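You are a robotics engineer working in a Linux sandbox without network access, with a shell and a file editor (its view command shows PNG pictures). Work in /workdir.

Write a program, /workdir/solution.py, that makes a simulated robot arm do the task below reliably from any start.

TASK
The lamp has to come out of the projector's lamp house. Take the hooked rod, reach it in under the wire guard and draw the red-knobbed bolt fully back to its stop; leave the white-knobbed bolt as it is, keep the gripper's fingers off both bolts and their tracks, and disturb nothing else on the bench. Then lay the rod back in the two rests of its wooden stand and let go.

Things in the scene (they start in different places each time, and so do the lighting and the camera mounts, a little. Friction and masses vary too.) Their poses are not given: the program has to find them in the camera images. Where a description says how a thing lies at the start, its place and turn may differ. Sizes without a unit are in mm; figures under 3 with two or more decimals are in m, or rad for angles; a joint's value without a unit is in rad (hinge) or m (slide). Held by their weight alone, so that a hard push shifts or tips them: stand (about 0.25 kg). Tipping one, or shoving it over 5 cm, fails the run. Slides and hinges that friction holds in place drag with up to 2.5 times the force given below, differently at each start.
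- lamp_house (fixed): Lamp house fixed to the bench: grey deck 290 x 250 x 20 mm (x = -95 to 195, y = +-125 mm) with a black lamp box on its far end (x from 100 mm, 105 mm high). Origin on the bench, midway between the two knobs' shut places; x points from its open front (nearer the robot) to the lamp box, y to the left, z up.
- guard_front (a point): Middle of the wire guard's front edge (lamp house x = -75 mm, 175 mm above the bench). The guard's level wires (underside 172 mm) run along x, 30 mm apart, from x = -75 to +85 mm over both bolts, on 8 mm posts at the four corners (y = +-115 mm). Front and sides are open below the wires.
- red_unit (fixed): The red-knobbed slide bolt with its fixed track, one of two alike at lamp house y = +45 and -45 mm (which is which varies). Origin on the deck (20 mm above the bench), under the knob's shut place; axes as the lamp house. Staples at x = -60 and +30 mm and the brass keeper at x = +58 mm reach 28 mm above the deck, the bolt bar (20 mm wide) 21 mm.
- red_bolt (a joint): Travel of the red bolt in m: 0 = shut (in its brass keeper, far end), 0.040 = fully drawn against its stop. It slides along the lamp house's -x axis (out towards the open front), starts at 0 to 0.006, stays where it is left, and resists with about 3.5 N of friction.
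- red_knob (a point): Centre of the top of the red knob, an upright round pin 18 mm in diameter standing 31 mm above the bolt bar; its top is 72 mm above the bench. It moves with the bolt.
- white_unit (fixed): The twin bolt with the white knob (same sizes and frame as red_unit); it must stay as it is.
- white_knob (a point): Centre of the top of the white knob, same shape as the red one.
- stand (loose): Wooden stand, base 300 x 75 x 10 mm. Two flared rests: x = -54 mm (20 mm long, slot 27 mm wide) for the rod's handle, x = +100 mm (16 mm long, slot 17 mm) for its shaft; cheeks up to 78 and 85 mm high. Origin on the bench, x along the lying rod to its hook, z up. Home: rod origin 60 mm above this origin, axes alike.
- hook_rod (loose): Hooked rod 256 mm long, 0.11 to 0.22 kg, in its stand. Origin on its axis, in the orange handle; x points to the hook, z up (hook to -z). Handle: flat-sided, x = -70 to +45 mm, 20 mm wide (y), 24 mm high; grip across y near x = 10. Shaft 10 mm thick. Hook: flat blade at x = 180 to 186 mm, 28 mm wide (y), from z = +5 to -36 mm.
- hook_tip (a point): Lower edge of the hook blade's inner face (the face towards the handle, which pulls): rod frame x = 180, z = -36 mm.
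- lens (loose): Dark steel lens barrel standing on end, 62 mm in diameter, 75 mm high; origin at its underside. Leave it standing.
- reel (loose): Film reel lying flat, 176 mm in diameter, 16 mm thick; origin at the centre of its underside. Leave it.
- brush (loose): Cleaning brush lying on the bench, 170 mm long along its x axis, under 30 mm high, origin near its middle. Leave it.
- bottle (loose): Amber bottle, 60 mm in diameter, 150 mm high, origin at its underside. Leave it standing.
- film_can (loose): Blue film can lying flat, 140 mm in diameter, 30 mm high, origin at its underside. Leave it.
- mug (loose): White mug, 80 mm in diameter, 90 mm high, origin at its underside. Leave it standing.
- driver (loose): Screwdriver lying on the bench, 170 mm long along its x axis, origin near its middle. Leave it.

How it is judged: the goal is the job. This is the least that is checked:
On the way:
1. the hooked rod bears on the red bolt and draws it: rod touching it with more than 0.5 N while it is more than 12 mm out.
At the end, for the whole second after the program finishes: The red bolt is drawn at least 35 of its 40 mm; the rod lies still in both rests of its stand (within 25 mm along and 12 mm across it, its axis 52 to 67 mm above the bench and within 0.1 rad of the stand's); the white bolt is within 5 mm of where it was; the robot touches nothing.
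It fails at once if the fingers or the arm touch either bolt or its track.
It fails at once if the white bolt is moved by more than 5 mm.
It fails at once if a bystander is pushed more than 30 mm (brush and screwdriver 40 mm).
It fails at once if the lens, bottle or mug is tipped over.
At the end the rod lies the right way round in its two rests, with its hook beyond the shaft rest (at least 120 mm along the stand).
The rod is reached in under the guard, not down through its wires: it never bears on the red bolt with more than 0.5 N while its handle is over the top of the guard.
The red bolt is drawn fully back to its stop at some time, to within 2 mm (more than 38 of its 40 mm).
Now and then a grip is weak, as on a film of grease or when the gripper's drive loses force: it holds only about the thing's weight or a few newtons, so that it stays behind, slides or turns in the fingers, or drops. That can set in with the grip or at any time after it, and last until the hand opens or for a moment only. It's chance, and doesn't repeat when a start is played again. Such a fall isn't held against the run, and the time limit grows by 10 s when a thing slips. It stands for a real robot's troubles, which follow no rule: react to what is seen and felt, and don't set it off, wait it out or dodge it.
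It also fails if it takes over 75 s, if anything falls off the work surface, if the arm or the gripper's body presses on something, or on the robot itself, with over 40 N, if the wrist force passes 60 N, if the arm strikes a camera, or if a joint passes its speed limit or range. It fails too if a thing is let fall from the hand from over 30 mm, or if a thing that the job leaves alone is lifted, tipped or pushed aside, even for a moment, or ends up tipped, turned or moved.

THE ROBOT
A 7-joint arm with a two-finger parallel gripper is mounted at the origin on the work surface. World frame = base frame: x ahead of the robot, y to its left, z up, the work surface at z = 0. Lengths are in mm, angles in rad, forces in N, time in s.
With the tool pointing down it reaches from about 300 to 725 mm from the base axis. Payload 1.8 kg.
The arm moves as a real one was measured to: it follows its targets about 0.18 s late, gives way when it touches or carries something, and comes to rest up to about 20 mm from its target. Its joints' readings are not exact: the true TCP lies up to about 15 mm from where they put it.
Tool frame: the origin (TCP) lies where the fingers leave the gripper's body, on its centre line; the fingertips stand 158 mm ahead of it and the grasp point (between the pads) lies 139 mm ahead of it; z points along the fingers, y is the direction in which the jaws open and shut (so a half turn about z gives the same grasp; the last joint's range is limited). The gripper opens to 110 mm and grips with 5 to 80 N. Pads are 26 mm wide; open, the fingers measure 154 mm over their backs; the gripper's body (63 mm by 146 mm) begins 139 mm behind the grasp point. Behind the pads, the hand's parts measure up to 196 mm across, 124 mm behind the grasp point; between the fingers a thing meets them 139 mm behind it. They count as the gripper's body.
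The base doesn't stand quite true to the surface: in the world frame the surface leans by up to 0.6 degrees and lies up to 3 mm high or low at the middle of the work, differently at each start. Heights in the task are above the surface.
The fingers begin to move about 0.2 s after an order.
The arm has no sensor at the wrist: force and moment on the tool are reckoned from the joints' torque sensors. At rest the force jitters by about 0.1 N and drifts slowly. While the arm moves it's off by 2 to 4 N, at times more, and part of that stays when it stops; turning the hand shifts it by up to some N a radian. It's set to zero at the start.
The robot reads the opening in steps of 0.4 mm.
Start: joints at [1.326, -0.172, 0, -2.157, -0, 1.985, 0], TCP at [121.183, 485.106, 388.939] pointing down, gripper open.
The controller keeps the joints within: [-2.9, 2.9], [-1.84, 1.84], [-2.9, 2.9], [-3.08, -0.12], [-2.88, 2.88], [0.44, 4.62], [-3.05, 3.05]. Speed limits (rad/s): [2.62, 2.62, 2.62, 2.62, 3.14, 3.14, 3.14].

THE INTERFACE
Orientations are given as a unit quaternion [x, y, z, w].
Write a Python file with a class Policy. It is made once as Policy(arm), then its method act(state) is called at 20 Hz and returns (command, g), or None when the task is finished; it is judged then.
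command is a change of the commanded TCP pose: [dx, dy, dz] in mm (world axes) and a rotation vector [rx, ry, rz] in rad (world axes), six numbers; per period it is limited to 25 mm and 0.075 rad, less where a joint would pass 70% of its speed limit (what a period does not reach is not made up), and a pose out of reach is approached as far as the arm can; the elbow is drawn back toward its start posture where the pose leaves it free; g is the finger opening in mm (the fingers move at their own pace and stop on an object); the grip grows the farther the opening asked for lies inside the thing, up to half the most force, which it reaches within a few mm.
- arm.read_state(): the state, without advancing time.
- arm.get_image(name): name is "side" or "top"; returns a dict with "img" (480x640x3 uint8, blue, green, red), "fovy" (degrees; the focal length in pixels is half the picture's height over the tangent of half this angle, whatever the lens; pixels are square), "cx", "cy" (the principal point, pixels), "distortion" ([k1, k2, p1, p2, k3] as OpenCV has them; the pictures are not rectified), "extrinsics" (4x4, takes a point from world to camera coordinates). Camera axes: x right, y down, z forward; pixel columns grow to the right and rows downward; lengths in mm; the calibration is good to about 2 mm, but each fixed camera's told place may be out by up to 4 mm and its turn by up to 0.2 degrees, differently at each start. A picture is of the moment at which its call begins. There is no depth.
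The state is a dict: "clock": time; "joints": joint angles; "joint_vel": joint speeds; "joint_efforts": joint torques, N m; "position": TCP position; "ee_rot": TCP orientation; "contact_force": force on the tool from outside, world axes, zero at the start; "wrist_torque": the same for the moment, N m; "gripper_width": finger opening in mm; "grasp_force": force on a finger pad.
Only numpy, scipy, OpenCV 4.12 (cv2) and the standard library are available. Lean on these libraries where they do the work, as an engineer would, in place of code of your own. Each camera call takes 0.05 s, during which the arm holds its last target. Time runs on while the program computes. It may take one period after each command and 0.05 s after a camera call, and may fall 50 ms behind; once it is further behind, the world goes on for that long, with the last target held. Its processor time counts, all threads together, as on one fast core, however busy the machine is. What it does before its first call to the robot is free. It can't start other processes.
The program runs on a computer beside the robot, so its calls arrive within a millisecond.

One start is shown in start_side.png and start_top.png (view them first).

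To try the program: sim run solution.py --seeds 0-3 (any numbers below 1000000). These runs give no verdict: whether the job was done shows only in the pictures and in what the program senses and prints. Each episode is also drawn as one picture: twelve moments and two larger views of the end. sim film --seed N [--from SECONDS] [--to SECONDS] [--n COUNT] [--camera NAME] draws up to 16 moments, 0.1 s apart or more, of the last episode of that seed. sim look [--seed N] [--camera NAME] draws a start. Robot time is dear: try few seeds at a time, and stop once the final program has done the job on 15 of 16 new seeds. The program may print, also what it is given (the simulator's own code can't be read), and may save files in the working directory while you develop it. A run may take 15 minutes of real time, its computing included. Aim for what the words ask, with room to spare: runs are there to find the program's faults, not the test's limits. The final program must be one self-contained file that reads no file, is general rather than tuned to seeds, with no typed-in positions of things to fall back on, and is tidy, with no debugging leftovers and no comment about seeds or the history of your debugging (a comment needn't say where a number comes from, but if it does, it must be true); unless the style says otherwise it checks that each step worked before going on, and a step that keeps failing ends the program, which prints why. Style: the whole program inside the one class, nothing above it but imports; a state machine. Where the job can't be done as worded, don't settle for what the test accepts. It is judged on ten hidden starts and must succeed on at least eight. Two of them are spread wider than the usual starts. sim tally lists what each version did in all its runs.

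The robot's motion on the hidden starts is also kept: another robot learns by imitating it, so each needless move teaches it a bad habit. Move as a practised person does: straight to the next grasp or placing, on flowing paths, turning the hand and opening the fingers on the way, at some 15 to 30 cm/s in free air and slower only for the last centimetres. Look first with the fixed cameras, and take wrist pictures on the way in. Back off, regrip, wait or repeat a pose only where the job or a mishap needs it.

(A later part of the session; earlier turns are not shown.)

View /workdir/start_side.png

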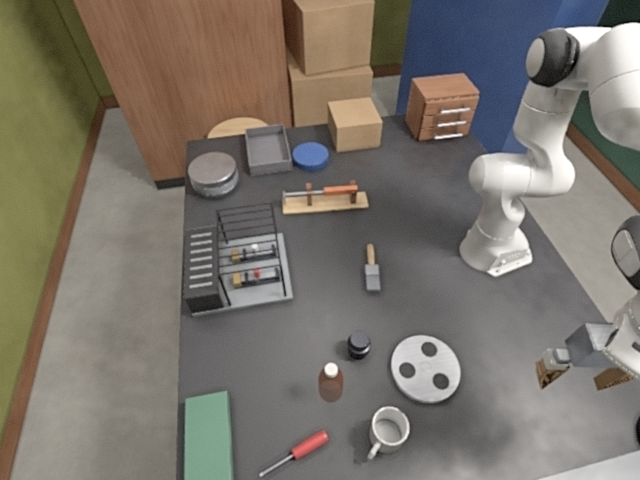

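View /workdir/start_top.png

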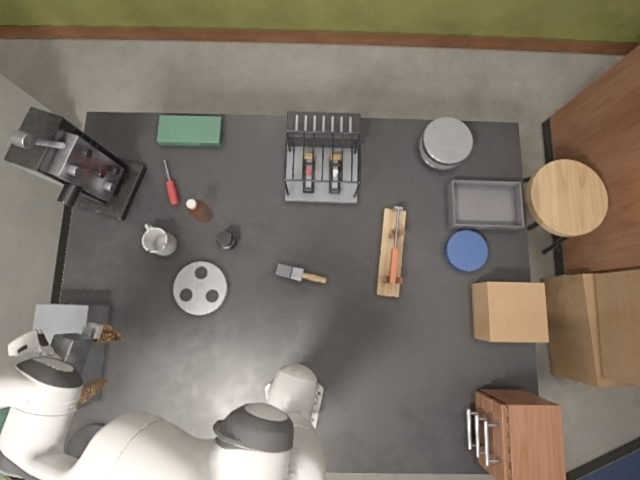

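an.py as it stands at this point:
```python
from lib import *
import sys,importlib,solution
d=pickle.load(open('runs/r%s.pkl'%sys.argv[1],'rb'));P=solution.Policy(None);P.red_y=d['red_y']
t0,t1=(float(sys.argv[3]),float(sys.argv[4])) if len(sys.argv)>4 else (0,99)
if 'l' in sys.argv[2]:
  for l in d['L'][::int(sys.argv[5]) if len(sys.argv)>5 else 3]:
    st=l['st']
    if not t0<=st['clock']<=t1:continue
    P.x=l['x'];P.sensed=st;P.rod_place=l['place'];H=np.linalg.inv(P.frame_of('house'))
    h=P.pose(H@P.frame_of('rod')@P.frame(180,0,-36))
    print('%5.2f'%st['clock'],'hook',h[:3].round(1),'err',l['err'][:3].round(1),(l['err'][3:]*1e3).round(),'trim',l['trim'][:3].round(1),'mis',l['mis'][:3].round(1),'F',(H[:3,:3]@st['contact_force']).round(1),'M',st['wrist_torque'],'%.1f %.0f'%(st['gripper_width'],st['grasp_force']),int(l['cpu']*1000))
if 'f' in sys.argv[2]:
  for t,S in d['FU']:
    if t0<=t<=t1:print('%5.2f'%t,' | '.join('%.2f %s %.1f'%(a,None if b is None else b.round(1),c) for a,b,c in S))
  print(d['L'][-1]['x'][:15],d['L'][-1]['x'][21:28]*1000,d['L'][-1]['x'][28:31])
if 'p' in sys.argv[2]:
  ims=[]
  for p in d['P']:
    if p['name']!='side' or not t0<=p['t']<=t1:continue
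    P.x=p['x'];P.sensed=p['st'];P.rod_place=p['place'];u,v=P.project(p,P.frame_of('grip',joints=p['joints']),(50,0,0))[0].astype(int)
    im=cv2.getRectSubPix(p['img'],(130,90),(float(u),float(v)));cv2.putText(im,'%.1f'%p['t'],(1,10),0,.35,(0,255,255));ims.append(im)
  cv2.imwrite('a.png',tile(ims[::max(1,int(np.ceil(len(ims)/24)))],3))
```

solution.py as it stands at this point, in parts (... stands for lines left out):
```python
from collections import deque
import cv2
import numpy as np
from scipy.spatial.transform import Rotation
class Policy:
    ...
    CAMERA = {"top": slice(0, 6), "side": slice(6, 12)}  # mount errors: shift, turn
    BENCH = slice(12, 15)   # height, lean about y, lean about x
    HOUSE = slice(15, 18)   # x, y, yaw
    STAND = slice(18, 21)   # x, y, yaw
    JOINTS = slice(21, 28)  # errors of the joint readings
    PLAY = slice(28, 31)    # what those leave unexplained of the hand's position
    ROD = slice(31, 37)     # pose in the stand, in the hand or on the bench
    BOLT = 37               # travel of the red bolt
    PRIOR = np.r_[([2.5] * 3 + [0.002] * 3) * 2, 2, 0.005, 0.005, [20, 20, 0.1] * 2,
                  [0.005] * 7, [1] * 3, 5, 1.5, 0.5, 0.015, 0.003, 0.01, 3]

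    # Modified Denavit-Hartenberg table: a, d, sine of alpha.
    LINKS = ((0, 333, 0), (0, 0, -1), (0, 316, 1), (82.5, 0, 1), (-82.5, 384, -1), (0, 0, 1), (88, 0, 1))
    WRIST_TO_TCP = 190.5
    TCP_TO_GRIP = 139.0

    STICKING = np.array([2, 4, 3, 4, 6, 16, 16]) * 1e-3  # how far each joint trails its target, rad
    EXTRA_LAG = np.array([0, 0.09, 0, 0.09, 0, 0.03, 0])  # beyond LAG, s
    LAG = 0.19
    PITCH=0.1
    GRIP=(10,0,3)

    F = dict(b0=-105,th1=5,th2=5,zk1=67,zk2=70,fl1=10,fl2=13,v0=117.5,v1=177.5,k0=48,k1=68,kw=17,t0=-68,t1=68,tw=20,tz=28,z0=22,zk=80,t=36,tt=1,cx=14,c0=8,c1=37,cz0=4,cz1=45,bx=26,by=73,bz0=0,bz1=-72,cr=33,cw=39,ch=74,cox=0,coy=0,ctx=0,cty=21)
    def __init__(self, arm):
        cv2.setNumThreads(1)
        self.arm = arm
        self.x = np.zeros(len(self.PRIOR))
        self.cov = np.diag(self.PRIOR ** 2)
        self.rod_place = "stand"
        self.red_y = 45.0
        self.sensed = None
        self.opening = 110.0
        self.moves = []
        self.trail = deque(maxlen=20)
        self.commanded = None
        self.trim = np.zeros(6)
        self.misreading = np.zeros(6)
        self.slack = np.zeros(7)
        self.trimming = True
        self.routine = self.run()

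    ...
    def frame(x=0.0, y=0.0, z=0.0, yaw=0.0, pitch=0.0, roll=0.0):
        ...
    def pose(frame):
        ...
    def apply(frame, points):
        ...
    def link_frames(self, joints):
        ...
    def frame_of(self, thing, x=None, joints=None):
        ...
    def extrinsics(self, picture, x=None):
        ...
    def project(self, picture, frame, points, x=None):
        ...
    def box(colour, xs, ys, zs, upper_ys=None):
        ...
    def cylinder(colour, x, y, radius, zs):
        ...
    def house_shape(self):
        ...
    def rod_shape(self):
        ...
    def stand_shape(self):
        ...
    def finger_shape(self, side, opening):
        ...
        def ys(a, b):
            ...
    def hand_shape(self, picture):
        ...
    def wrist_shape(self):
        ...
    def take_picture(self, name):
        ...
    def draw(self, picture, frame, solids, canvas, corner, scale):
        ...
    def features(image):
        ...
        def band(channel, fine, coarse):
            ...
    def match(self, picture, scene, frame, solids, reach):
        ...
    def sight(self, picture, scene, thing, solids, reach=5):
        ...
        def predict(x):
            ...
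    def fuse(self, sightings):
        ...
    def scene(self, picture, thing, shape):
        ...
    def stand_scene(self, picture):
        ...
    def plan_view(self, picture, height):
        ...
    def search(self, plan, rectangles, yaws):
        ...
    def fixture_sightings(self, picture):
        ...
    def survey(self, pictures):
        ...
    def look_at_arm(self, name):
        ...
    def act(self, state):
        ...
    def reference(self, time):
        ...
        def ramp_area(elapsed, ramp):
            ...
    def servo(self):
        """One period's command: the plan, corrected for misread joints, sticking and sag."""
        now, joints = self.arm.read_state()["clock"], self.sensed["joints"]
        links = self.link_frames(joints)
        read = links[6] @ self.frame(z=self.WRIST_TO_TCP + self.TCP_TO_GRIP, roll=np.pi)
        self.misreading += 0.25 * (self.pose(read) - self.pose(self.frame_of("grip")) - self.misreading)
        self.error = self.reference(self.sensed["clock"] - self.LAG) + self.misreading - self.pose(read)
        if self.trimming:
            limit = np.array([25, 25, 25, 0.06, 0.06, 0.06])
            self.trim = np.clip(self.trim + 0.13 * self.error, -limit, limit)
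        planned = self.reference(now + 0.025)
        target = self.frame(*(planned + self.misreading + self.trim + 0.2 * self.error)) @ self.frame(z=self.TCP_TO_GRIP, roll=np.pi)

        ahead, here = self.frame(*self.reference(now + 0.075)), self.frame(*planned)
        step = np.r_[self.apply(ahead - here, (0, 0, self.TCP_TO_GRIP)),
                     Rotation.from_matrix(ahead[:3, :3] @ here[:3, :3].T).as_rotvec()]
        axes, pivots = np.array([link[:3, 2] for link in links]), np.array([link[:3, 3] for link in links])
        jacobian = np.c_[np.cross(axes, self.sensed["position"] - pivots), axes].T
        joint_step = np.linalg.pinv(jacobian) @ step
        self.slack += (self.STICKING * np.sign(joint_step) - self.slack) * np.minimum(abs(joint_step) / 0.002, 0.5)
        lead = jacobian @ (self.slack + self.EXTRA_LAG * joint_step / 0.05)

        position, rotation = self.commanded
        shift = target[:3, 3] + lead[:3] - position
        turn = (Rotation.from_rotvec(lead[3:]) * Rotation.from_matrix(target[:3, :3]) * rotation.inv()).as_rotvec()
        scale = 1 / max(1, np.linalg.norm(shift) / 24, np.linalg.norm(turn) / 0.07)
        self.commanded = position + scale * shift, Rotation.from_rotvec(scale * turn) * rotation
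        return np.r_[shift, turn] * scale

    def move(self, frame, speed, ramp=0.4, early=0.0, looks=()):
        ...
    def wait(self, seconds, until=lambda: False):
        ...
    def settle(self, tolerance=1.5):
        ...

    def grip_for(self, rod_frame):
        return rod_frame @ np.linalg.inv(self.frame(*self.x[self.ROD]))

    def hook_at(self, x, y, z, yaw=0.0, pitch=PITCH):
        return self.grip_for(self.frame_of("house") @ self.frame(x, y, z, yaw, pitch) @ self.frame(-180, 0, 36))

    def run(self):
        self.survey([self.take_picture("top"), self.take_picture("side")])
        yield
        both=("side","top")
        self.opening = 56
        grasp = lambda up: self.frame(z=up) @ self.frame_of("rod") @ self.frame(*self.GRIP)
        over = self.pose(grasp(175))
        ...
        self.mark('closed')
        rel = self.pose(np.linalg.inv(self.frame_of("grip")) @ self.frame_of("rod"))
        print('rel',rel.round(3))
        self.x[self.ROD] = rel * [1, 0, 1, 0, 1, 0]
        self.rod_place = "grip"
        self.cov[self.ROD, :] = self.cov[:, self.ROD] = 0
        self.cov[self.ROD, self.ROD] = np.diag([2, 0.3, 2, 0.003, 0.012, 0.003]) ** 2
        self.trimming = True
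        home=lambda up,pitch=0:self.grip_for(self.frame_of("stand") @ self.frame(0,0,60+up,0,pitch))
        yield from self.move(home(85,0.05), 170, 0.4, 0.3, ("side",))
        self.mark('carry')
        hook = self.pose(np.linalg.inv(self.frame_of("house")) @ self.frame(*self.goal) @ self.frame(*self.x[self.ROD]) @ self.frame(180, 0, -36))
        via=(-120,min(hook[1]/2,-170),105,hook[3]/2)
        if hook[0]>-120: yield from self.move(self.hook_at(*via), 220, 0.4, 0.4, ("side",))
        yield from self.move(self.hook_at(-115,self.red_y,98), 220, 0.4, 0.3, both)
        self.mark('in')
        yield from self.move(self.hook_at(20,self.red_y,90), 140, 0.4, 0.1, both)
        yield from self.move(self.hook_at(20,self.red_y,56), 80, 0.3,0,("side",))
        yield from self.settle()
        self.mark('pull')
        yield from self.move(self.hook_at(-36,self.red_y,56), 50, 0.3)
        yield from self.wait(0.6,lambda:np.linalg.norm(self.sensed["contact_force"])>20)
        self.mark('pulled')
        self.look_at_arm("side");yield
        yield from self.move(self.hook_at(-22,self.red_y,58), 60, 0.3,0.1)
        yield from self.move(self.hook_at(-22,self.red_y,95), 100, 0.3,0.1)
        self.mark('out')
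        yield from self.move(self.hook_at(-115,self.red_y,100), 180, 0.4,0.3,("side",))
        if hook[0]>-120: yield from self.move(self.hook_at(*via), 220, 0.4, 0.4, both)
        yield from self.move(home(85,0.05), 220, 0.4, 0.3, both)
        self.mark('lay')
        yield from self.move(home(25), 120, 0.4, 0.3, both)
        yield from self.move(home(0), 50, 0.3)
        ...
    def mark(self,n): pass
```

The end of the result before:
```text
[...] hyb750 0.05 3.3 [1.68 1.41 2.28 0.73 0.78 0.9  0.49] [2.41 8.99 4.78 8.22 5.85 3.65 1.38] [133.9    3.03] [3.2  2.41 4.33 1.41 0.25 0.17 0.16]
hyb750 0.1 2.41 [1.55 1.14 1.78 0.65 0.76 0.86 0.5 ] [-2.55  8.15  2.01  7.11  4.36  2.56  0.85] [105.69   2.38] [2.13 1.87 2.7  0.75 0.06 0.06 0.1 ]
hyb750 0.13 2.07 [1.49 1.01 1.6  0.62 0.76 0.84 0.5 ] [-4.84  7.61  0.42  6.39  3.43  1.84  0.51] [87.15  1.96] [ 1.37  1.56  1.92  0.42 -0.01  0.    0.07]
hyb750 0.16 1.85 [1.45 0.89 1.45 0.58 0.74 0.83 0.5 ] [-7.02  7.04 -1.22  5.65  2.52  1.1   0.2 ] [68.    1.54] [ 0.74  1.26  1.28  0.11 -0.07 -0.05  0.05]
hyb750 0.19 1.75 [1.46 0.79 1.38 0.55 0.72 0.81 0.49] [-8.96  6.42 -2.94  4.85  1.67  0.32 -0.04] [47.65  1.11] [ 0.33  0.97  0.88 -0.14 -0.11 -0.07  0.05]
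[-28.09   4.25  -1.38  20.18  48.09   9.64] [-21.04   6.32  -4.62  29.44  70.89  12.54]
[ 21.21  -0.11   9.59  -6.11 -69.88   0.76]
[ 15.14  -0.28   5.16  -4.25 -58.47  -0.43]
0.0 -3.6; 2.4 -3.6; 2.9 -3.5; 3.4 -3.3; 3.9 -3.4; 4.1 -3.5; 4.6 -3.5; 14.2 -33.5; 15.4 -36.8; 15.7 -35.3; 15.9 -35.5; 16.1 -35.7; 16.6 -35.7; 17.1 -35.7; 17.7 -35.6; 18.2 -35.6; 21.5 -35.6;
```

```bash
cd /workdir; python3 - <<'E'
s=open('solution.py').read()
a=s.index("    STICKING =");b=s.index("    LAG =")
s=s[:a]+'''    JOINT_STIFFNESS = np.diag([40, 30, 50, 25, 35, 25, 10])
    FLANGE_STIFFNESS = np.diag([400, 400, 400, 15, 15, 15])
    JOINT_DAMPING = np.array([0, 5.5, 0.5, 4.5, 1.4, 0.6, 0])
    FLANGE_DAMPING = np.diag([15, 15, 15, 1, 1, 1])
    JOINT_FRICTION = np.array([0.7, 0.55, 0.7, 0.45, 0.6, 0.6, 0.45])
'''+s[b:]
a=s.index("        planned = self.reference(now + 0.025)");b=s.index("        position, rotation = self.commanded")
s=s[:a]+'''        planned = self.reference(now)
        target = self.frame(*(planned + self.misreading + self.trim + 0.2 * self.error)) @ self.frame(z=self.TCP_TO_GRIP, roll=np.pi)

        axes, pivots = np.array([link[:3, 2] for link in links]), np.array([link[:3, 3] for link in links])
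        def jacobian(*point):
            return np.c_[np.cross(axes, self.apply(read, point) - pivots) / 1000, axes].T
        ahead, here = self.frame(*self.reference(now + 0.05)), self.frame(*planned)
        step = np.r_[(ahead - here)[:3, 3] / 1000, Rotation.from_matrix(ahead[:3, :3] @ here[:3, :3].T).as_rotvec()]
        joint_step = np.linalg.pinv(jacobian(0, 0, 0)) @ step
        self.slack += (np.sign(joint_step) - self.slack) * np.minimum(abs(joint_step) / 0.002, 0.5)
        flange = jacobian(0, 0, 222.5)
        torque = (self.JOINT_FRICTION * self.slack + self.JOINT_DAMPING * joint_step / 0.05
                  + flange.T @ self.FLANGE_DAMPING @ flange @ joint_step / 0.05 + jacobian(170, 0, -36)[:3].T @ self.pull)
        stiffness = self.JOINT_STIFFNESS + flange.T @ self.FLANGE_STIFFNESS @ flange
        lead = jacobian(0, 0, self.TCP_TO_GRIP) @ np.linalg.solve(stiffness, torque)

'''+s[b:]
s=s.replace("target[:3, 3] + lead[:3] - position","target[:3, 3] + 1000 * lead[:3] - position")
s=s.replace("        self.trimming = True\n        self.routine","        self.trimming = True\n        self.pull = np.zeros(3)\n        self.routine")
a=s.index("        yield from self.move(self.hook_at(-36");b=s.index("        self.mark('out')")
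s=s[:a]+'''        outward=-self.frame_of("house")[:3,0]
        force=2.0;track=deque(maxlen=7)
        while True:
            follow=np.r_[-(self.error[:3]@outward)*outward,0,0,0]
            self.origin=self.origin+follow;self.goal=self.goal+follow
            track.append(self.hook_place()[0])
            speed=(track[0]-track[-1])/0.3
            if speed<35: force+=0.3
            self.pull=force*outward
            if force>22 or track[-1]<-45 or (track[-1]<-24 and speed<2.5): break
            yield
        print('force',force,track[-1])
        self.mark('pulled')
        self.look_at_arm("side");yield
        for f in np.linspace(force,0,6):
            self.pull=f*outward
            yield
        yield from self.move(self.hook_at(-20,self.red_y,58), 60, 0.3,0.25)
        yield from self.move(self.hook_at(-20,self.red_y,97), 110, 0.3,0.15)
'''+s[b:]
s=s.replace('''    def run(self):''','''    def hook_place(self):
        return self.pose(np.linalg.inv(self.frame_of("house")) @ self.frame_of("rod") @ self.frame(180, 0, -36))

    def run(self):''')
s=s.replace("[0.005] * 7,","[0.004] * 4, [0.012] * 3,")
open('solution.py','w').write(s)
E
cat solution.py devtail.py > dev.py; sim run dev.py --seeds 4-6; python3 an.py 1 l 0 99 4 | cut -c1-190
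```

```text
seed 4: ran (20.5 s, 0.4 s of it while the program computed)
  peaks (forces smoothed over 0.04 s; joint_speed as a share of its limit): {'wrist_N': 10.72, 'joint_speed': 0.25}
  printed:
    0.47 reach rod [ 2.83  0.61 60.  ] [-0.01  0.04  0.  ] F [ 0.08 -0.07  0.09] w 110.4 0.0
    3.38 down rod [ 2.85  0.64 59.99] [-0.01  0.03  0.  ] F [ 2.76  6.1  -0.02] w 55.9 0.0
    5.42 close rod [ 2.9   0.68 59.97] [-0.01  0.03  0.  ] F [3.47 6.89 1.14] w 55.9 0.0
    6.33 closed rod [ 2.89  0.68 59.97] [-0.01  0.03  0.  ] F [2.13 6.57 4.35] w 17.8 40.0
    rel [-10.26  -0.63  -2.52   0.     0.    -0.01]
    6.97 carry rod [-11.12  -0.02  -2.03] [-0.02  0.41 -0.  ] F [ 4.19  4.74 -3.52] w 17.8 40.0
    7.88 in rod [-12.38  -0.03  -1.83] [-0.03  0.43 -0.  ] F [ 3.44  4.03 -1.99] w 17.8 40.0
    10.93 pull rod [-14.32  -0.06  -1.51] [-0.05 -0.26 -0.  ] F [ 0.3   6.71 -1.27] w 17.8 40.0
    force 12.200000000000006 -32.87904920158479
    13.28 pulled rod [-14.32  -0.06  -1.51] [-0.05 -0.26 -0.  ] F [11.42  7.46 -1.82] w 17.8 40.0
    14.53 out rod [-13.88  -0.06  -1.57] [-0.05 -0.41 -0.  ] F [ 1.95  6.32 -0.59] w 17.8 40.0
    16.02 lay rod [-13.99  -0.07  -1.34] [-0.06 -1.01 -0.  ] F [ 2.51  4.36 -0.56] w 17.8 40.0
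    17.68 open rod [-14.08  -0.07  -2.03] [-0.06 -0.77 -0.  ] F [ 4.32  7.7  -0.04] w 17.8 40.0
    19.07 end rod [ 0.02  0.   59.85] [0.   0.03 0.  ] F [2.78 6.84 0.74] w 55.9 0.0
    saved /workdir/runs/r1.pkl
seed 5: ran (22.85 s, 0.5 s of it while the program computed)
  peaks (forces smoothed over 0.04 s; joint_speed as a share of its limit): {'wrist_N': 11.24, 'joint_speed': 0.26}
  printed:
    0.59 reach rod [-3.83  0.11 59.79] [0.09 0.04 0.  ] F [-0.05 -0.01 -0.08] w 110.4 0.0
    3.54 down rod [-3.7   0.24 59.73] [0.09 0.05 0.  ] F [ 3.3  -1.67  0.18] w 55.9 0.0
    5.64 close rod [-3.59  0.28 59.7 ] [0.1  0.05 0.  ] F [ 6.01 -4.67 -0.72] w 55.9 0.0
    6.54 closed rod [-3.59  0.27 59.7 ] [0.1  0.05 0.  ] F [ 5.31 -3.96  3.55] w 17.8 40.0
    rel [-10.48  -0.87  -2.19   0.     0.    -0.01]
    7.15 carry rod [-11.16  -0.01  -1.97] [-0.04 -0.4  -0.  ] F [ 3.54 -3.47 -5.38] w 17.8 40.0
    8.9 in rod [-12.4   -0.04  -1.48] [-0.04  0.08 -0.  ] F [ 5.4  -3.51 -2.7 ] w 17.8 40.0
    12.0 pull rod [-12.73  -0.14  -2.26] [ 0.01  1.33 -0.  ] F [ 4.48 -1.29 -2.18] w 17.8 40.0
    force 12.800000000000008 -34.330884146884074
    14.45 pulled rod [-12.73  -0.14  -2.26] [ 0.01  1.33 -0.  ] F [14.32 -0.54 -4.85] w 17.8 40.0
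    15.7 out rod [-12.46  -0.15  -2.  ] [ 0.01  0.86 -0.  ] F [ 3.63 -3.31 -2.99] w 17.8 40.0
    18.15 lay rod [-12.72  -0.22  -2.05] [ 0.04 -0.55  0.  ] F [ 5.48 -3.95 -1.56] w 17.8 40.0
    20.1 open rod [-13.11  -0.24  -2.29] [ 0.04 -1.56  0.  ] F [ 5.71 -2.94  0.89] w 17.8 40.0
    21.5 end rod [-0.03 -0.   60.04] [0.01 0.06 0.  ] F [ 5.67 -2.22  2.33] w 55.9 0.0
    saved /workdir/runs/r2.pkl
seed 6: ran (21.03 s, 0.38 s of it while the program computed)
  peaks (forces smoothed over 0.04 s; joint_speed as a share of its limit): {'wrist_N': 46.29, 'joint_speed': 0.32}
  printed:
    0.53 reach rod [-0.26  0.04 59.9 ] [0.61 0.05 0.01] F [ 0.04  0.06 -0.03] w 110.4 0.0
    3.78 down rod [-0.24  0.1  59.87] [0.62 0.05 0.01] F [ 1.68 -5.6   0.03] w 55.9 0.0
    5.83 close rod [-0.21  0.09 59.86] [0.62 0.06 0.01] F [ 2.31 -5.8   1.15] w 55.9 0.0
    6.73 closed rod [-0.22  0.09 59.86] [0.62 0.06 0.01] F [ 1.17 -4.99  3.39] w 17.4 40.0
    rel [-10.76  -0.76  -2.12   0.     0.01  -0.01]
    7.38 carry rod [-11.07  -0.06   0.79] [-0.01  0.4  -0.  ] F [ 2.51 -6.48 -1.41] w 17.4 40.0
    8.88 in rod [-11.38  -0.06   2.  ] [ 0.    0.75 -0.  ] F [ 2.28 -5.65 -1.16] w 17.8 40.0
    11.98 pull rod [-11.14  -0.21   6.51] [ 0.02  1.24 -0.  ] F [-30.06 -13.95   6.22] w 17.8 40.2
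    force 2.3 -69.80542335296732
    11.98 pulled rod [-11.14  -0.21   6.51] [ 0.02  1.24 -0.  ] F [-30.06 -13.95   6.22] w 17.8 40.2
    13.63 out rod [-11.89  -0.21   6.2 ] [ 0.02  1.18 -0.  ] F [-17.75 -12.17   4.14] w 17.8 40.1
    15.83 lay rod [-14.61  -0.2    7.88] [ 0.02  1.44 -0.  ] F [ 3.92 -6.25 -1.58] w 17.4 39.9
    18.28 open rod [-15.62  -0.24   7.58] [ 0.02  1.35 -0.  ] F [-1.93 -3.24 25.19] w 17.4 39.9
    19.68 end rod [-0.01 -0.   59.91] [0.01 0.09 0.  ] F [ 2.47 -5.45  2.62] w 55.9 0.0
    saved /workdir/runs/r3.pkl
seed 4 drawn, picture: /workdir/pics/film_19_4.png
seed 5 drawn, picture: /workdir/pics/film_19_5.png
seed 6 drawn, picture: /workdir/pics/film_19_6.png
3 run
 0.00 hook [-106.1 -217.6   23.9] err [0. 0. 0.] [0. 0. 0.] trim [0. 0. 0.] mis [0. 0. 0.] F [0. 0. 0.] M [ 0.02 -0.01  0.02] 110.4 0 1561
 0.62 hook [-106.1 -217.6   23.9] err [-0.  0. -0.] [0. 0. 0.] trim [-0.  0.  0.] mis [0. 0. 0.] F [ 0.1 -0.   0. ] M [-0.01 -0.03 -0.  ] 110.4 0 3
 0.82 hook [-106.1 -217.6   23.9] err [-0.1 -0.1  1.1] [ 2. -3. -0.] trim [-0.  -0.   0.2] mis [0. 0. 0.] F [ 1.1  0.1 -0.1] M [ 0.06 -0.16  0.08] 66.9 0 2
 1.02 hook [-106.1 -217.6   23.9] err [-0.6 -0.8  3.6] [ 6. -5.  1.] trim [-0.2 -0.3  1.7] mis [0. 0. 0.] F [ 0.2  3.  -0.2] M [0.44 0.01 0.07] 56.3 0 2
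 1.23 hook [-106.1 -217.6   23.9] err [-3.3  0.3  1.1] [ 2. -2.  3.] trim [-1.3 -0.4  3. ] mis [0. 0. 0.] F [ 1.1  2.5 -0.8] M [ 0.42 -0.11  0.09] 55.9 0 2
 1.43 hook [-106.1 -217.6   23.9] err [-5.1  1.8 -2.9] [-0. 10. -1.] trim [-3.8  0.2  2.2] mis [0. 0. 0.] F [2.8 0.2 0.8] M [ 0.04 -0.37  0.15] 55.9 0 2
 1.62 hook [-106.1 -217.6   23.9] err [-1.6  1.9 -2.3] [-1. 11. -2.] trim [-5.5  1.2  0.7] mis [0. 0. 0.] F [ 0.7  0.6 -0. ] M [ 0.12 -0.1   0.04] 55.9 0 3
 1.82 hook [-106.1 -217.6   23.9] err [ 1.6  0.6 -0.1] [-2.  3.  1.] trim [-5.   1.8  0.2] mis [0. 0. 0.] F [ 0.2  3.3 -1.5] M [ 0.58  0.   -0.03] 55.9 0 0
 2.08 hook [-106.1 -217.6   23.9] err [1.6 0.5 2.3] [-3. -5.  2.] trim [-4.3  1.9  0.8] mis [0.7 0.5 0.9] F [2.9 1.8 0.9] M [ 0.29 -0.36  0.01] 55.9 0 0
 2.33 hook [-106.  -217.6   23.9] err [7.5 2.2 4.6] [ -4. -11.   1.] trim [-1.2  2.1  2.8] mis [1.8 1.1 2.1] F [1.6 2.7 1.7] M [ 0.36 -0.15 -0.1 ] 55.9 0 3
 2.58 hook [-106.1 -217.7   23.9] err [ 6.1 -0.4  2.8] [  1. -12.  -7.] trim [2.6 2.6 4.9] mis [ 6.1 -0.7  3.4] F [2.6 4.7 0.2] M [ 0.76 -0.3  -0.15] 55.9 0 3
 2.83 hook [-106.1 -217.7   23.9] err [-0.1 -2.3 -2.1] [ 0. -2.  0.] trim [4.3 0.5 4.8] mis [ 9.2 -3.1  4.3] F [3.1 4.4 1.9] M [ 0.68 -0.3  -0.15] 55.9 0 2
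 3.08 hook [-106.  -217.7   23.9] err [ 2.9  0.2 -2. ] [ 4. -3.  3.] trim [ 4.8 -0.4  3.7] mis [ 9.8 -4.8  4.8] F [ 2.9  4.8 -0.1] M [ 0.83 -0.31 -0.22] 55.9 0 3
 3.33 hook [-106.1 -217.7   23.9] err [-0.7 -2.1 -4.5] [ 9. 10. -1.] trim [ 6.4 -1.4  1.9] mis [ 9.3 -6.4  5. ] F [4.5 4.4 2.6] M [ 0.78 -0.49 -0.2 ] 55.9 0 2
 3.58 hook [-106.  -217.7   23.9] err [-5.5  0.8 -0.5] [ 9. 14. 20.] trim [ 4.  -2.1  0.7] mis [ 8.3 -7.9  5.2] F [ 3.9  5.3 -0.1] M [ 0.97 -0.45 -0.25] 55.9 0 3
 3.83 hook [-106.  -217.7   23.9] err [-3.2  1.7  2. ] [3. 1. 2.] trim [ 1.7 -1.7  1.4] mis [ 7.1 -9.2  5.3] F [3.2 5.1 2.4] M [ 0.89 -0.24 -0.36] 55.9 0 0
 4.08 hook [-106.1 -217.7   23.9] err [-2.   6.4 -0.4] [-7.  0. -6.] trim [0.4 0.6 2. ] mis [  5.2 -10.2   5. ] F [2.9 5.1 0.8] M [ 0.88 -0.28 -0.31] 55.9 0 3
 4.33 hook [-106.1 -217.7   23.9] err [-1.3  1.2  0.2] [-3. -2. -1.] trim [-0.7  2.8  1.6] mis [  4.6 -10.3   4.9] F [4.7 5.3 0.5] M [ 0.91 -0.53 -0.26] 55.9 0 4
 4.53 hook [-106.1 -217.7   23.9] err [-0.6 -2.7  1.6] [-4. -2. -0.] trim [-1.2  1.9  2. ] mis [  4.8 -10.    4.9] F [ 4.2  5.9 -0.7] M [ 1.03 -0.55 -0.29] 55.9 0 0
 4.72 hook [-106.1 -217.7   23.9] err [ 0.7 -0.5  2.6] [-2. -3.  2.] trim [-1.1  1.1  3.3] mis [ 5.  -9.7  4.9] F [4.  6.7 0.4] M [ 1.13 -0.42 -0.36] 55.9 0 2
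 4.92 hook [-106.1 -217.7   23.9] err [0.5 1.3 0.7] [-1. -2.  3.] trim [-0.7  1.5  4. ] mis [ 5.1 -9.5  4.9] F [5.3 7.6 0.6] M [ 1.3  -0.61 -0.41] 55.9 0 2
 5.12 hook [-106.1 -217.7   23.9] err [-0.1  0.4 -1.3] [-1. -0.  1.] trim [-0.7  2.   3.7] mis [ 5.3 -9.3  4.9] F [ 3.5  7.3 -1.3] M [ 1.24 -0.44 -0.41] 55.9 0 1
 5.33 hook [-106.1 -217.7   23.9] err [ 0.  -0.6 -0.7] [-2. -1.  1.] trim [-0.7  1.8  3.2] mis [ 5.4 -9.2  4.9] F [4.2 6.  0.8] M [ 1.02 -0.47 -0.31] 55.9 0 2
 5.58 hook [-106.  -217.7   23.9] err [-0.2 -0.1 -0.3] [-1.  0. -1.] trim [-0.7  1.7  3.1] mis [ 5.4 -9.3  5. ] F [4.3 6.3 0.8] M [ 1.07 -0.48 -0.35] 55.9 0 3
 5.78 hook [-106.  -217.7   23.9] err [-0.3 -0.2 -0. ] [-0.  0. -2.] trim [-0.7  1.7  3.1] mis [ 5.4 -9.3  5. ] F [4.  6.7 0.4] M [ 1.13 -0.45 -0.36] 46.9 0 4
 5.97 hook [-106.  -217.7   23.9] err [-0.4 -0.5  0.2] [-0.  0. -4.] trim [-0.7  1.7  3.1] mis [ 5.4 -9.3  5.1] F [2.9 6.8 4.2] M [ 1.09 -0.06 -0.32] 17.8 40 1
 6.17 hook [-106.  -217.7   23.9] err [-0.4 -0.5  0.2] [-0.  0. -5.] trim [-0.7  1.7  3.1] mis [ 5.3 -9.3  5.1] F [3.  6.8 3.9] M [ 1.12 -0.1  -0.28] 17.8 40 0
 6.38 hook [-104.3 -217.3   24.7] err [-0.6 -0.4  0.1] [-0.  1. -6.] trim [-0.8  1.6  3.1] mis [ 5.1 -9.3  5.1] F [2.8 6.1 4.5] M [ 0.97 -0.04 -0.27] 17.8 40 131
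 6.62 hook [-103.8 -217.1   25.5] err [-1.3 -0.3  0.9] [-3.  3. -7.] trim [-1.3  1.4  3.3] mis [ 4.6 -9.2  5. ] F [ 4.   5.3 -0.8] M [ 0.91 -0.44 -0.29] 17.8 40 142
 6.88 hook [-109.3 -214.2   38.4] err [ 1.  -2.2  9.1] [-2. -7. -0.] trim [-1.1  0.6  6.9] mis [ 4.2 -9.2  4.9] F [ 4.2  4.8 -4.3] M [ 0.84 -0.61 -0.26] 17.8 40 363
 7.17 hook [-106.9 -215.1   95.1] err [-3.5 -0.3 -2.2] [-0.  7. -5.] trim [-2.3  0.   8. ] mis [ 3.3 -9.7  5. ] F [ 5.8  5.4 -0. ] M [ 0.92 -0.87 -0.35] 17.8 40 1
 7.42 hook [-113.  -204.8  109. ] err [-0.3  0.5 -6. ] [ 2.  6. -1.] trim [-3.   0.2  5.1] mis [ 2.4 -9.9  4.9] F [ 3.8  6.5 -1.4] M [ 1.04 -0.62 -0.44] 17.8 40 124
 7.67 hook [-118.2 -174.6  103.8] err [-1.8  0.5  1.7] [12.  1. -3.] trim [-3.8  0.6  4.9] mis [  2.1 -10.    4.8] F [ 2.7  4.1 -2.9] M [ 0.72 -0.57 -0.27] 17.8 40 68
 7.92 hook [-120.1 -117.8  101.9] err [1.8 3.1 1.1] [-4. -4. -7.] trim [-3.7  1.6  6. ] mis [ 2.4 -9.9  4.7] F [ 2.   5.2 -0.7] M [ 0.77 -0.38 -0.35] 17.8 40 205
 8.18 hook [-116.9  -48.9  101.4] err [ 1.7 -3.9 -3. ] [ 8. -8. -3.] trim [-2.5  0.9  5. ] mis [ 3.2 -9.5  4.6] F [ 2.5  7.1 -1.4] M [ 1.14 -0.45 -0.24] 17.8 40 60
 8.43 hook [-98.1 -41.5 101.2] err [ 5.2 -2.8 -2.6] [-3. -1.  5.] trim [-0.9 -1.6  3.5] mis [ 3.8 -9.3  4.5] F [ 1.1  6.6 -1.5] M [ 1.06 -0.26 -0.33] 17.8 40 216
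 8.68 hook [-60.7 -48.3  97.3] err [ 2.1  4.2 -0.4] [-4.  3.  3.] trim [ 1.1 -0.1  2.8] mis [ 4.  -9.2  4.6] F [ 2.7  4.3 -1.3] M [ 0.77 -0.5  -0.16] 17.8 40 65
 8.93 hook [-20.1 -46.1  91.3] err [-2.9  1.4  3.3] [-4.  3.  2.] trim [-0.2  1.3  4. ] mis [ 4.1 -9.3  4.8] F [ 0.4  3.9 -0.6] M [ 0.58 -0.12 -0.21] 17.8 40 228
 9.18 hook [ 11.1 -43.5  89.9] err [-1.1 -1.   2.6] [-3.  1.  1.] trim [-1.3  1.   5.5] mis [ 4.2 -9.6  5. ] F [ 1.8  6.  -0.1] M [ 0.91 -0.29 -0.32] 17.8 40 3
 9.43 hook [ 19.9 -43.9  90.2] err [-0.4 -0.9  1.9] [-2.  3.  1.] trim [-1.6  0.4  6.7] mis [ 4.  -9.5  5.1] F [ 0.5  4.8 -0.9] M [ 0.74 -0.13 -0.25] 17.8 40 2
 9.68 hook [ 17.7 -43.6  83.1] err [ 0.9 -1.1 -4.9] [-1. -2. -1.] trim [-1.4 -0.1  5.6] mis [ 3.8 -9.5  5.2] F [3.9 4.5 0.3] M [ 0.73 -0.63 -0.16] 17.8 40 4
 9.93 hook [ 18.2 -43.8  60.9] err [ 0.4 -1.2 -2. ] [ 1. -3. -2.] trim [-1.2 -0.7  3.6] mis [ 3.8 -9.5  5.1] F [ 2.4  6.3 -0.9] M [ 0.96 -0.43 -0.3 ] 17.8 40 1
10.12 hook [ 18.3 -43.8  51.1] err [ 0.2 -1.2  3.9] [ 1. -5. -3.] trim [-1.  -1.4  4.7] mis [ 3.8 -9.4  5.1] F [ 1.9  5.3 -1.7] M [ 0.86 -0.4  -0.28] 17.8 40 2
10.32 hook [ 19.3 -44.1  51.5] err [-0.7 -1.   3.9] [ 1. -3. -2.] trim [-1.2 -1.9  6.7] mis [ 3.9 -9.3  5.1] F [ 1.4  5.6 -0.6] M [ 0.87 -0.3  -0.31] 17.8 40 0
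10.53 hook [ 19.6 -44.2  51.7] err [-0.9 -0.9  3.8] [ 1. -2. -2.] trim [-1.6 -2.4  8.7] mis [ 3.9 -9.3  5.1] F [ 1.   5.7 -0.4] M [ 0.87 -0.22 -0.33] 17.8 40 4
10.72 hook [ 20.2 -44.4  53.3] err [-1.4 -0.9  2.5] [ 1.  0. -1.] trim [-2.2 -2.9 10.4] mis [ 3.9 -9.3  5.1] F [ 0.8  6.  -1.6] M [ 0.94 -0.28 -0.33] 17.8 40 1
10.93 hook [ 21.1 -44.6  55.8] err [-0.1 -0.5  0.6] [ 1.  3. -0.] trim [-3.  -3.3 11. ] mis [ 3.8 -9.3  5.1] F [ 1.1  6.6 -1.3] M [ 1.03 -0.26 -0.38] 17.8 40 4
11.12 hook [ 21.1 -44.8  56.4] err [ 0.2 -0.2  0.1] [1. 4. 0.] trim [-2.9 -3.5 11.1] mis [ 3.8 -9.3  5.1] F [ 1.4  6.4 -1. ] M [ 1.01 -0.29 -0.34] 17.8 40 1
11.32 hook [ 19.2 -45.3  54.9] err [0.7 0.3 1. ] [1. 0. 1.] trim [-2.7 -3.4 11.4] mis [ 3.8 -9.3  5.1] F [ 1.6  6.4 -0.8] M [ 0.97 -0.31 -0.35] 17.8 40 3
11.53 hook [ 14.8 -45.5  51.9] err [1.  0.5 2.4] [ 1. -9. -1.] trim [-2.2 -3.2 12.4] mis [ 3.8 -9.3  5.1] F [ 1.8  6.  -0.8] M [ 0.95 -0.38 -0.32] 17.8 40 1
11.72 hook [  9.4 -46.   49. ] err [1.5 0.9 4.2] [  3. -17.  -1.] trim [-1.6 -2.8 14.3] mis [ 3.8 -9.3  5. ] F [ 4.9  5.1 -1.1] M [ 0.85 -0.87 -0.16] 17.8 40 2
11.93 hook [  3.  -46.1  49.8] err [0.6 0.6 3. ] [  5. -19.  -2.] trim [-0.9 -2.3 16.3] mis [ 3.8 -9.3  5. ] F [ 7.9  4.5 -2.4] M [ 0.97 -2.28 -0.17] 17.8 40 3
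12.12 hook [ -0.5 -45.5  55.6] err [ 1.7 -0.2 -2. ] [  6. -14.  -1.] trim [-0.4 -2.3 16.2] mis [ 3.8 -9.3  5. ] F [ 8.5  5.5 -2.3] M [ 1.08 -2.4  -0.27] 17.8 40 4
12.32 hook [ -8.5 -45.3  55.7] err [ 2.  -0.9 -2.4] [  9. -16.  -2.] trim [ 0.7 -2.6 14.8] mis [ 3.8 -9.2  5. ] F [ 8.6  5.5 -0.4] M [ 1.04 -2.35 -0.25] 17.8 40 3
12.53 hook [-16.3 -45.7  53.4] err [ 2.  -1.1  0.2] [ 13. -14.  -2.] trim [ 1.8 -3.1 14.4] mis [ 3.8 -9.1  4.9] F [ 8.3  6.3 -1.6] M [ 1.31 -2.4  -0.21] 17.8 40 6
12.72 hook [-23.3 -45.7  53.8] err [ 2.1 -1.   0.8] [12. -8. -1.] trim [ 2.8 -3.7 14.7] mis [ 3.8 -9.   4.9] F [ 7.9  5.2 -0.9] M [ 1.03 -2.23 -0.21] 17.8 40 4
12.93 hook [-31.  -45.6  53.9] err [ 1.9 -0.3  1. ] [ 7. -6. -2.] trim [ 3.9 -4.  15.2] mis [ 3.8 -8.9  4.9] F [ 6.4  5.2 -1.5] M [ 0.98 -1.98 -0.27] 17.8 40 4
13.12 hook [-32.7 -45.6  56.9] err [0.2 0.2 0.2] [2. 7. 1.] trim [ 4.2 -4.  15.5] mis [ 3.8 -8.8  4.9] F [ 9.8  5.7 -2.3] M [ 1.23 -3.02 -0.28] 17.8 40 3
13.38 hook [-32.4 -45.3  59.7] err [ 0.2  0.1 -1.2] [ 0. 16.  4.] trim [ 4.3 -3.9 15.2] mis [ 3.8 -8.7  4.9] F [12.7  6.2 -1.4] M [ 1.34 -3.74 -0.26] 17.8 40 3
13.57 hook [-32.2 -45.3  59.8] err [ 0.   0.2 -1.2] [ 0. 16.  4.] trim [ 4.4 -3.8 14.6] mis [ 3.8 -8.7  5. ] F [10.5  6.5 -1.2] M [ 1.33 -3.   -0.23] 17.8 40 1
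13.78 hook [-30.6 -45.6  60.9] err [-1.4  0.5 -1.6] [-1. 20.  5.] trim [ 4.  -3.6 13.9] mis [ 3.8 -8.7  5. ] F [ 2.8  6.3 -0.7] M [ 1.01 -0.43 -0.3 ] 17.8 40 4
13.97 hook [-26.4 -46.3  65.2] err [-4.7  0.9 -4.8] [-2. 26.  7.] trim [ 2.3 -3.2 12.2] mis [ 3.8 -8.7  5. ] F [ 2.7  5.3 -1.5] M [ 0.9  -0.48 -0.21] 17.8 40 5
14.18 hook [-21.6 -45.2  68.1] err [-1.6  0.9 -7.8] [-6. 18.  5.] trim [ 0.6 -2.8  8.5] mis [ 3.7 -8.8  5. ] F [ 2.6  5.  -1.1] M [ 0.85 -0.44 -0.23] 17.8 40 3
14.38 hook [-20.3 -43.1  70.7] err [ 0.6  0.2 -4.1] [-11.   7.   1.] trim [ 0.7 -2.5  5.2] mis [ 3.7 -8.9  5. ] F [ 2.6  5.8 -1.6] M [ 0.93 -0.46 -0.26] 17.8 40 3
14.57 hook [-18.  -42.9  82.5] err [-1.8  1.1  3.6] [-19.  -2.  -2.] trim [ 0.3 -2.2  5.8] mis [ 3.6 -9.1  5. ] F [ 2.5  4.3 -0.5] M [ 0.68 -0.45 -0.18] 17.8 40 152
14.82 hook [-15.9 -44.7  98.2] err [-4.9  2.   0.1] [-17.   6.   1.] trim [-1.8 -1.3  6.9] mis [ 3.4 -9.3  5.1] F [ 3.8  4.7 -0.2] M [ 0.77 -0.66 -0.19] 17.8 40 155
15.07 hook [-46.7 -45.8  98.5] err [-2.2  1.6 -0.6] [-6. -5. -5.] trim [-3.5 -0.3  6.4] mis [ 3.3 -9.2  5. ] F [ 3.6  4.  -0.6] M [ 0.64 -0.63 -0.16] 17.8 40 156
15.38 hook [-102.7  -46.8  102.4] err [ 1.8  1.6 -3. ] [ 2. -8. -7.] trim [-2.7  0.5  5.4] mis [ 3.2 -8.9  4.8] F [1.2 5.1 1.5] M [ 0.71 -0.18 -0.24] 17.8 40 0
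15.62 hook [-117.2  -66.5  105.1] err [ 2.6 -3.  -3.5] [ 0. -4. -3.] trim [-1.7  0.5  3.4] mis [ 3.1 -8.8  4.7] F [ 2.2  7.8 -0.5] M [ 1.18 -0.33 -0.32] 17.8 40 244
15.88 hook [-119.  -136.9  104.9] err [ 3.  -7.1 -0.3] [-10.   1.   4.] trim [ 0.1 -3.9  2.8] mis [ 2.6 -9.   4.6] F [3.6 4.8 0.4] M [ 0.74 -0.56 -0.25] 17.8 40 57
16.18 hook [-115.2 -210.3   98.9] err [ 2.1 10.1  2.1] [-7.  1.  6.] trim [ 1.4 -0.8  3.4] mis [ 1.8 -9.3  4.7] F [ 1.4  5.1 -2.7] M [ 0.8  -0.43 -0.43] 17.8 40 4
16.43 hook [-109.  -218.4   92.1] err [-2.4  2.2  2.7] [-2.  0.  7.] trim [1.6 2.4 5. ] mis [ 1.7 -9.4  4.8] F [3.7 6.3 0.6] M [ 0.98 -0.46 -0.41] 17.8 40 6
16.68 hook [-108.4 -217.4   75.1] err [-2.6 -1.3 -2.2] [10.  6.  2.] trim [-0.   2.3  4.6] mis [ 1.8 -9.2  4.9] F [ 4.4  5.4 -0.1] M [ 0.9  -0.55 -0.34] 17.8 40 3
16.88 hook [-111.9 -217.3   54.3] err [ 1.1 -1.9 -0.6] [14.  0.  2.] trim [-0.   1.3  3.8] mis [ 2.  -8.7  5. ] F [ 2.3  5.  -2.3] M [ 0.82 -0.31 -0.27] 17.8 40 4
17.07 hook [-112.7 -219.2   41. ] err [ 1.5 -0.3  3.2] [18. -3.  3.] trim [0.9 0.8 4.9] mis [ 2.2 -8.4  5. ] F [ 3.5  8.  -0.4] M [ 1.31 -0.32 -0.48] 17.8 40 3
17.27 hook [-109.4 -218.8   35. ] err [-0.5  1.   0.2] [ 6.  0. -1.] trim [1.  1.  5.7] mis [ 2.3 -8.3  5. ] F [ 3.7  5.8 -1.4] M [ 1.01 -0.47 -0.33] 17.8 40 2
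17.48 hook [-108.5 -217.3   28.3] err [-0.5  1.  -1.9] [-4.  2. -2.] trim [0.6 1.6 5. ] mis [ 2.4 -8.2  5. ] F [ 5.4  6.3 -1.1] M [ 1.09 -0.67 -0.37] 17.8 40 2
17.68 hook [-108.3 -216.6   25.7] err [-0.5  0.4 -1.4] [-6.  2. -2.] trim [0.5 1.8 4.5] mis [ 2.5 -8.1  5. ] F [ 5.2  7.1 -0. ] M [ 1.18 -0.61 -0.41] 17.8 40 3
17.88 hook [-108.1 -216.3   25.7] err [-0.6  0.2 -1.4] [-6.  2. -2.] trim [0.5 1.8 4.5] mis [ 2.5 -8.1  5. ] F [ 5.1  7.1 -0.1] M [ 1.16 -0.6  -0.39] 17.8 40 1
18.07 hook [-107.4 -216.2   26. ] err [-1.1  0.1 -1.5] [-6.  3. -2.] trim [0.5 1.8 4.5] mis [ 2.5 -8.1  5. ] F [4.9 6.9 0.3] M [ 1.15 -0.61 -0.37] 54.4 0 4
18.27 hook [-109.2 -216.9   24. ] err [-1.2  0.1 -1.5] [-6.  3. -3.] trim [0.1 1.8 3.9] mis [ 2.5 -8.1  5. ] F [5.2 6.6 0.3] M [ 1.12 -0.66 -0.36] 55.9 0 3
18.48 hook [-109.2 -216.9   24. ] err [-1.4  0.2 -0.7] [-6.  4. -3.] trim [-0.5  1.9  3.3] mis [ 2.5 -8.1  5. ] F [ 5.   6.9 -0.5] M [ 1.14 -0.64 -0.39] 55.9 0 6
18.68 hook [-109.2 -216.9   24. ] err [-0.9 -1.   4.2] [-7. -0. -4.] trim [-1.2  1.7  4.5] mis [ 2.4 -8.1  5. ] F [ 2.5  5.6 -2. ] M [ 0.92 -0.32 -0.31] 55.9 0 5
18.88 hook [-109.2 -216.9   24. ] err [-2.3 -1.   0.7] [-5. -0. -4.] trim [-2.   1.1  6. ] mis [ 2.1 -8.5  5. ] F [4.6 5.6 0.5] M [ 0.93 -0.58 -0.32] 55.9 0 4
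19.07 hook [-109.2 -216.9   23.8] err [-2.8 -0.4 -4.8] [-3.  7. -3.] trim [-3.1  0.9  4.8] mis [ 1.9 -8.7  5.1] F [3.6 6.5 0.7] M [ 1.08 -0.49 -0.36] 55.9 0 106
```

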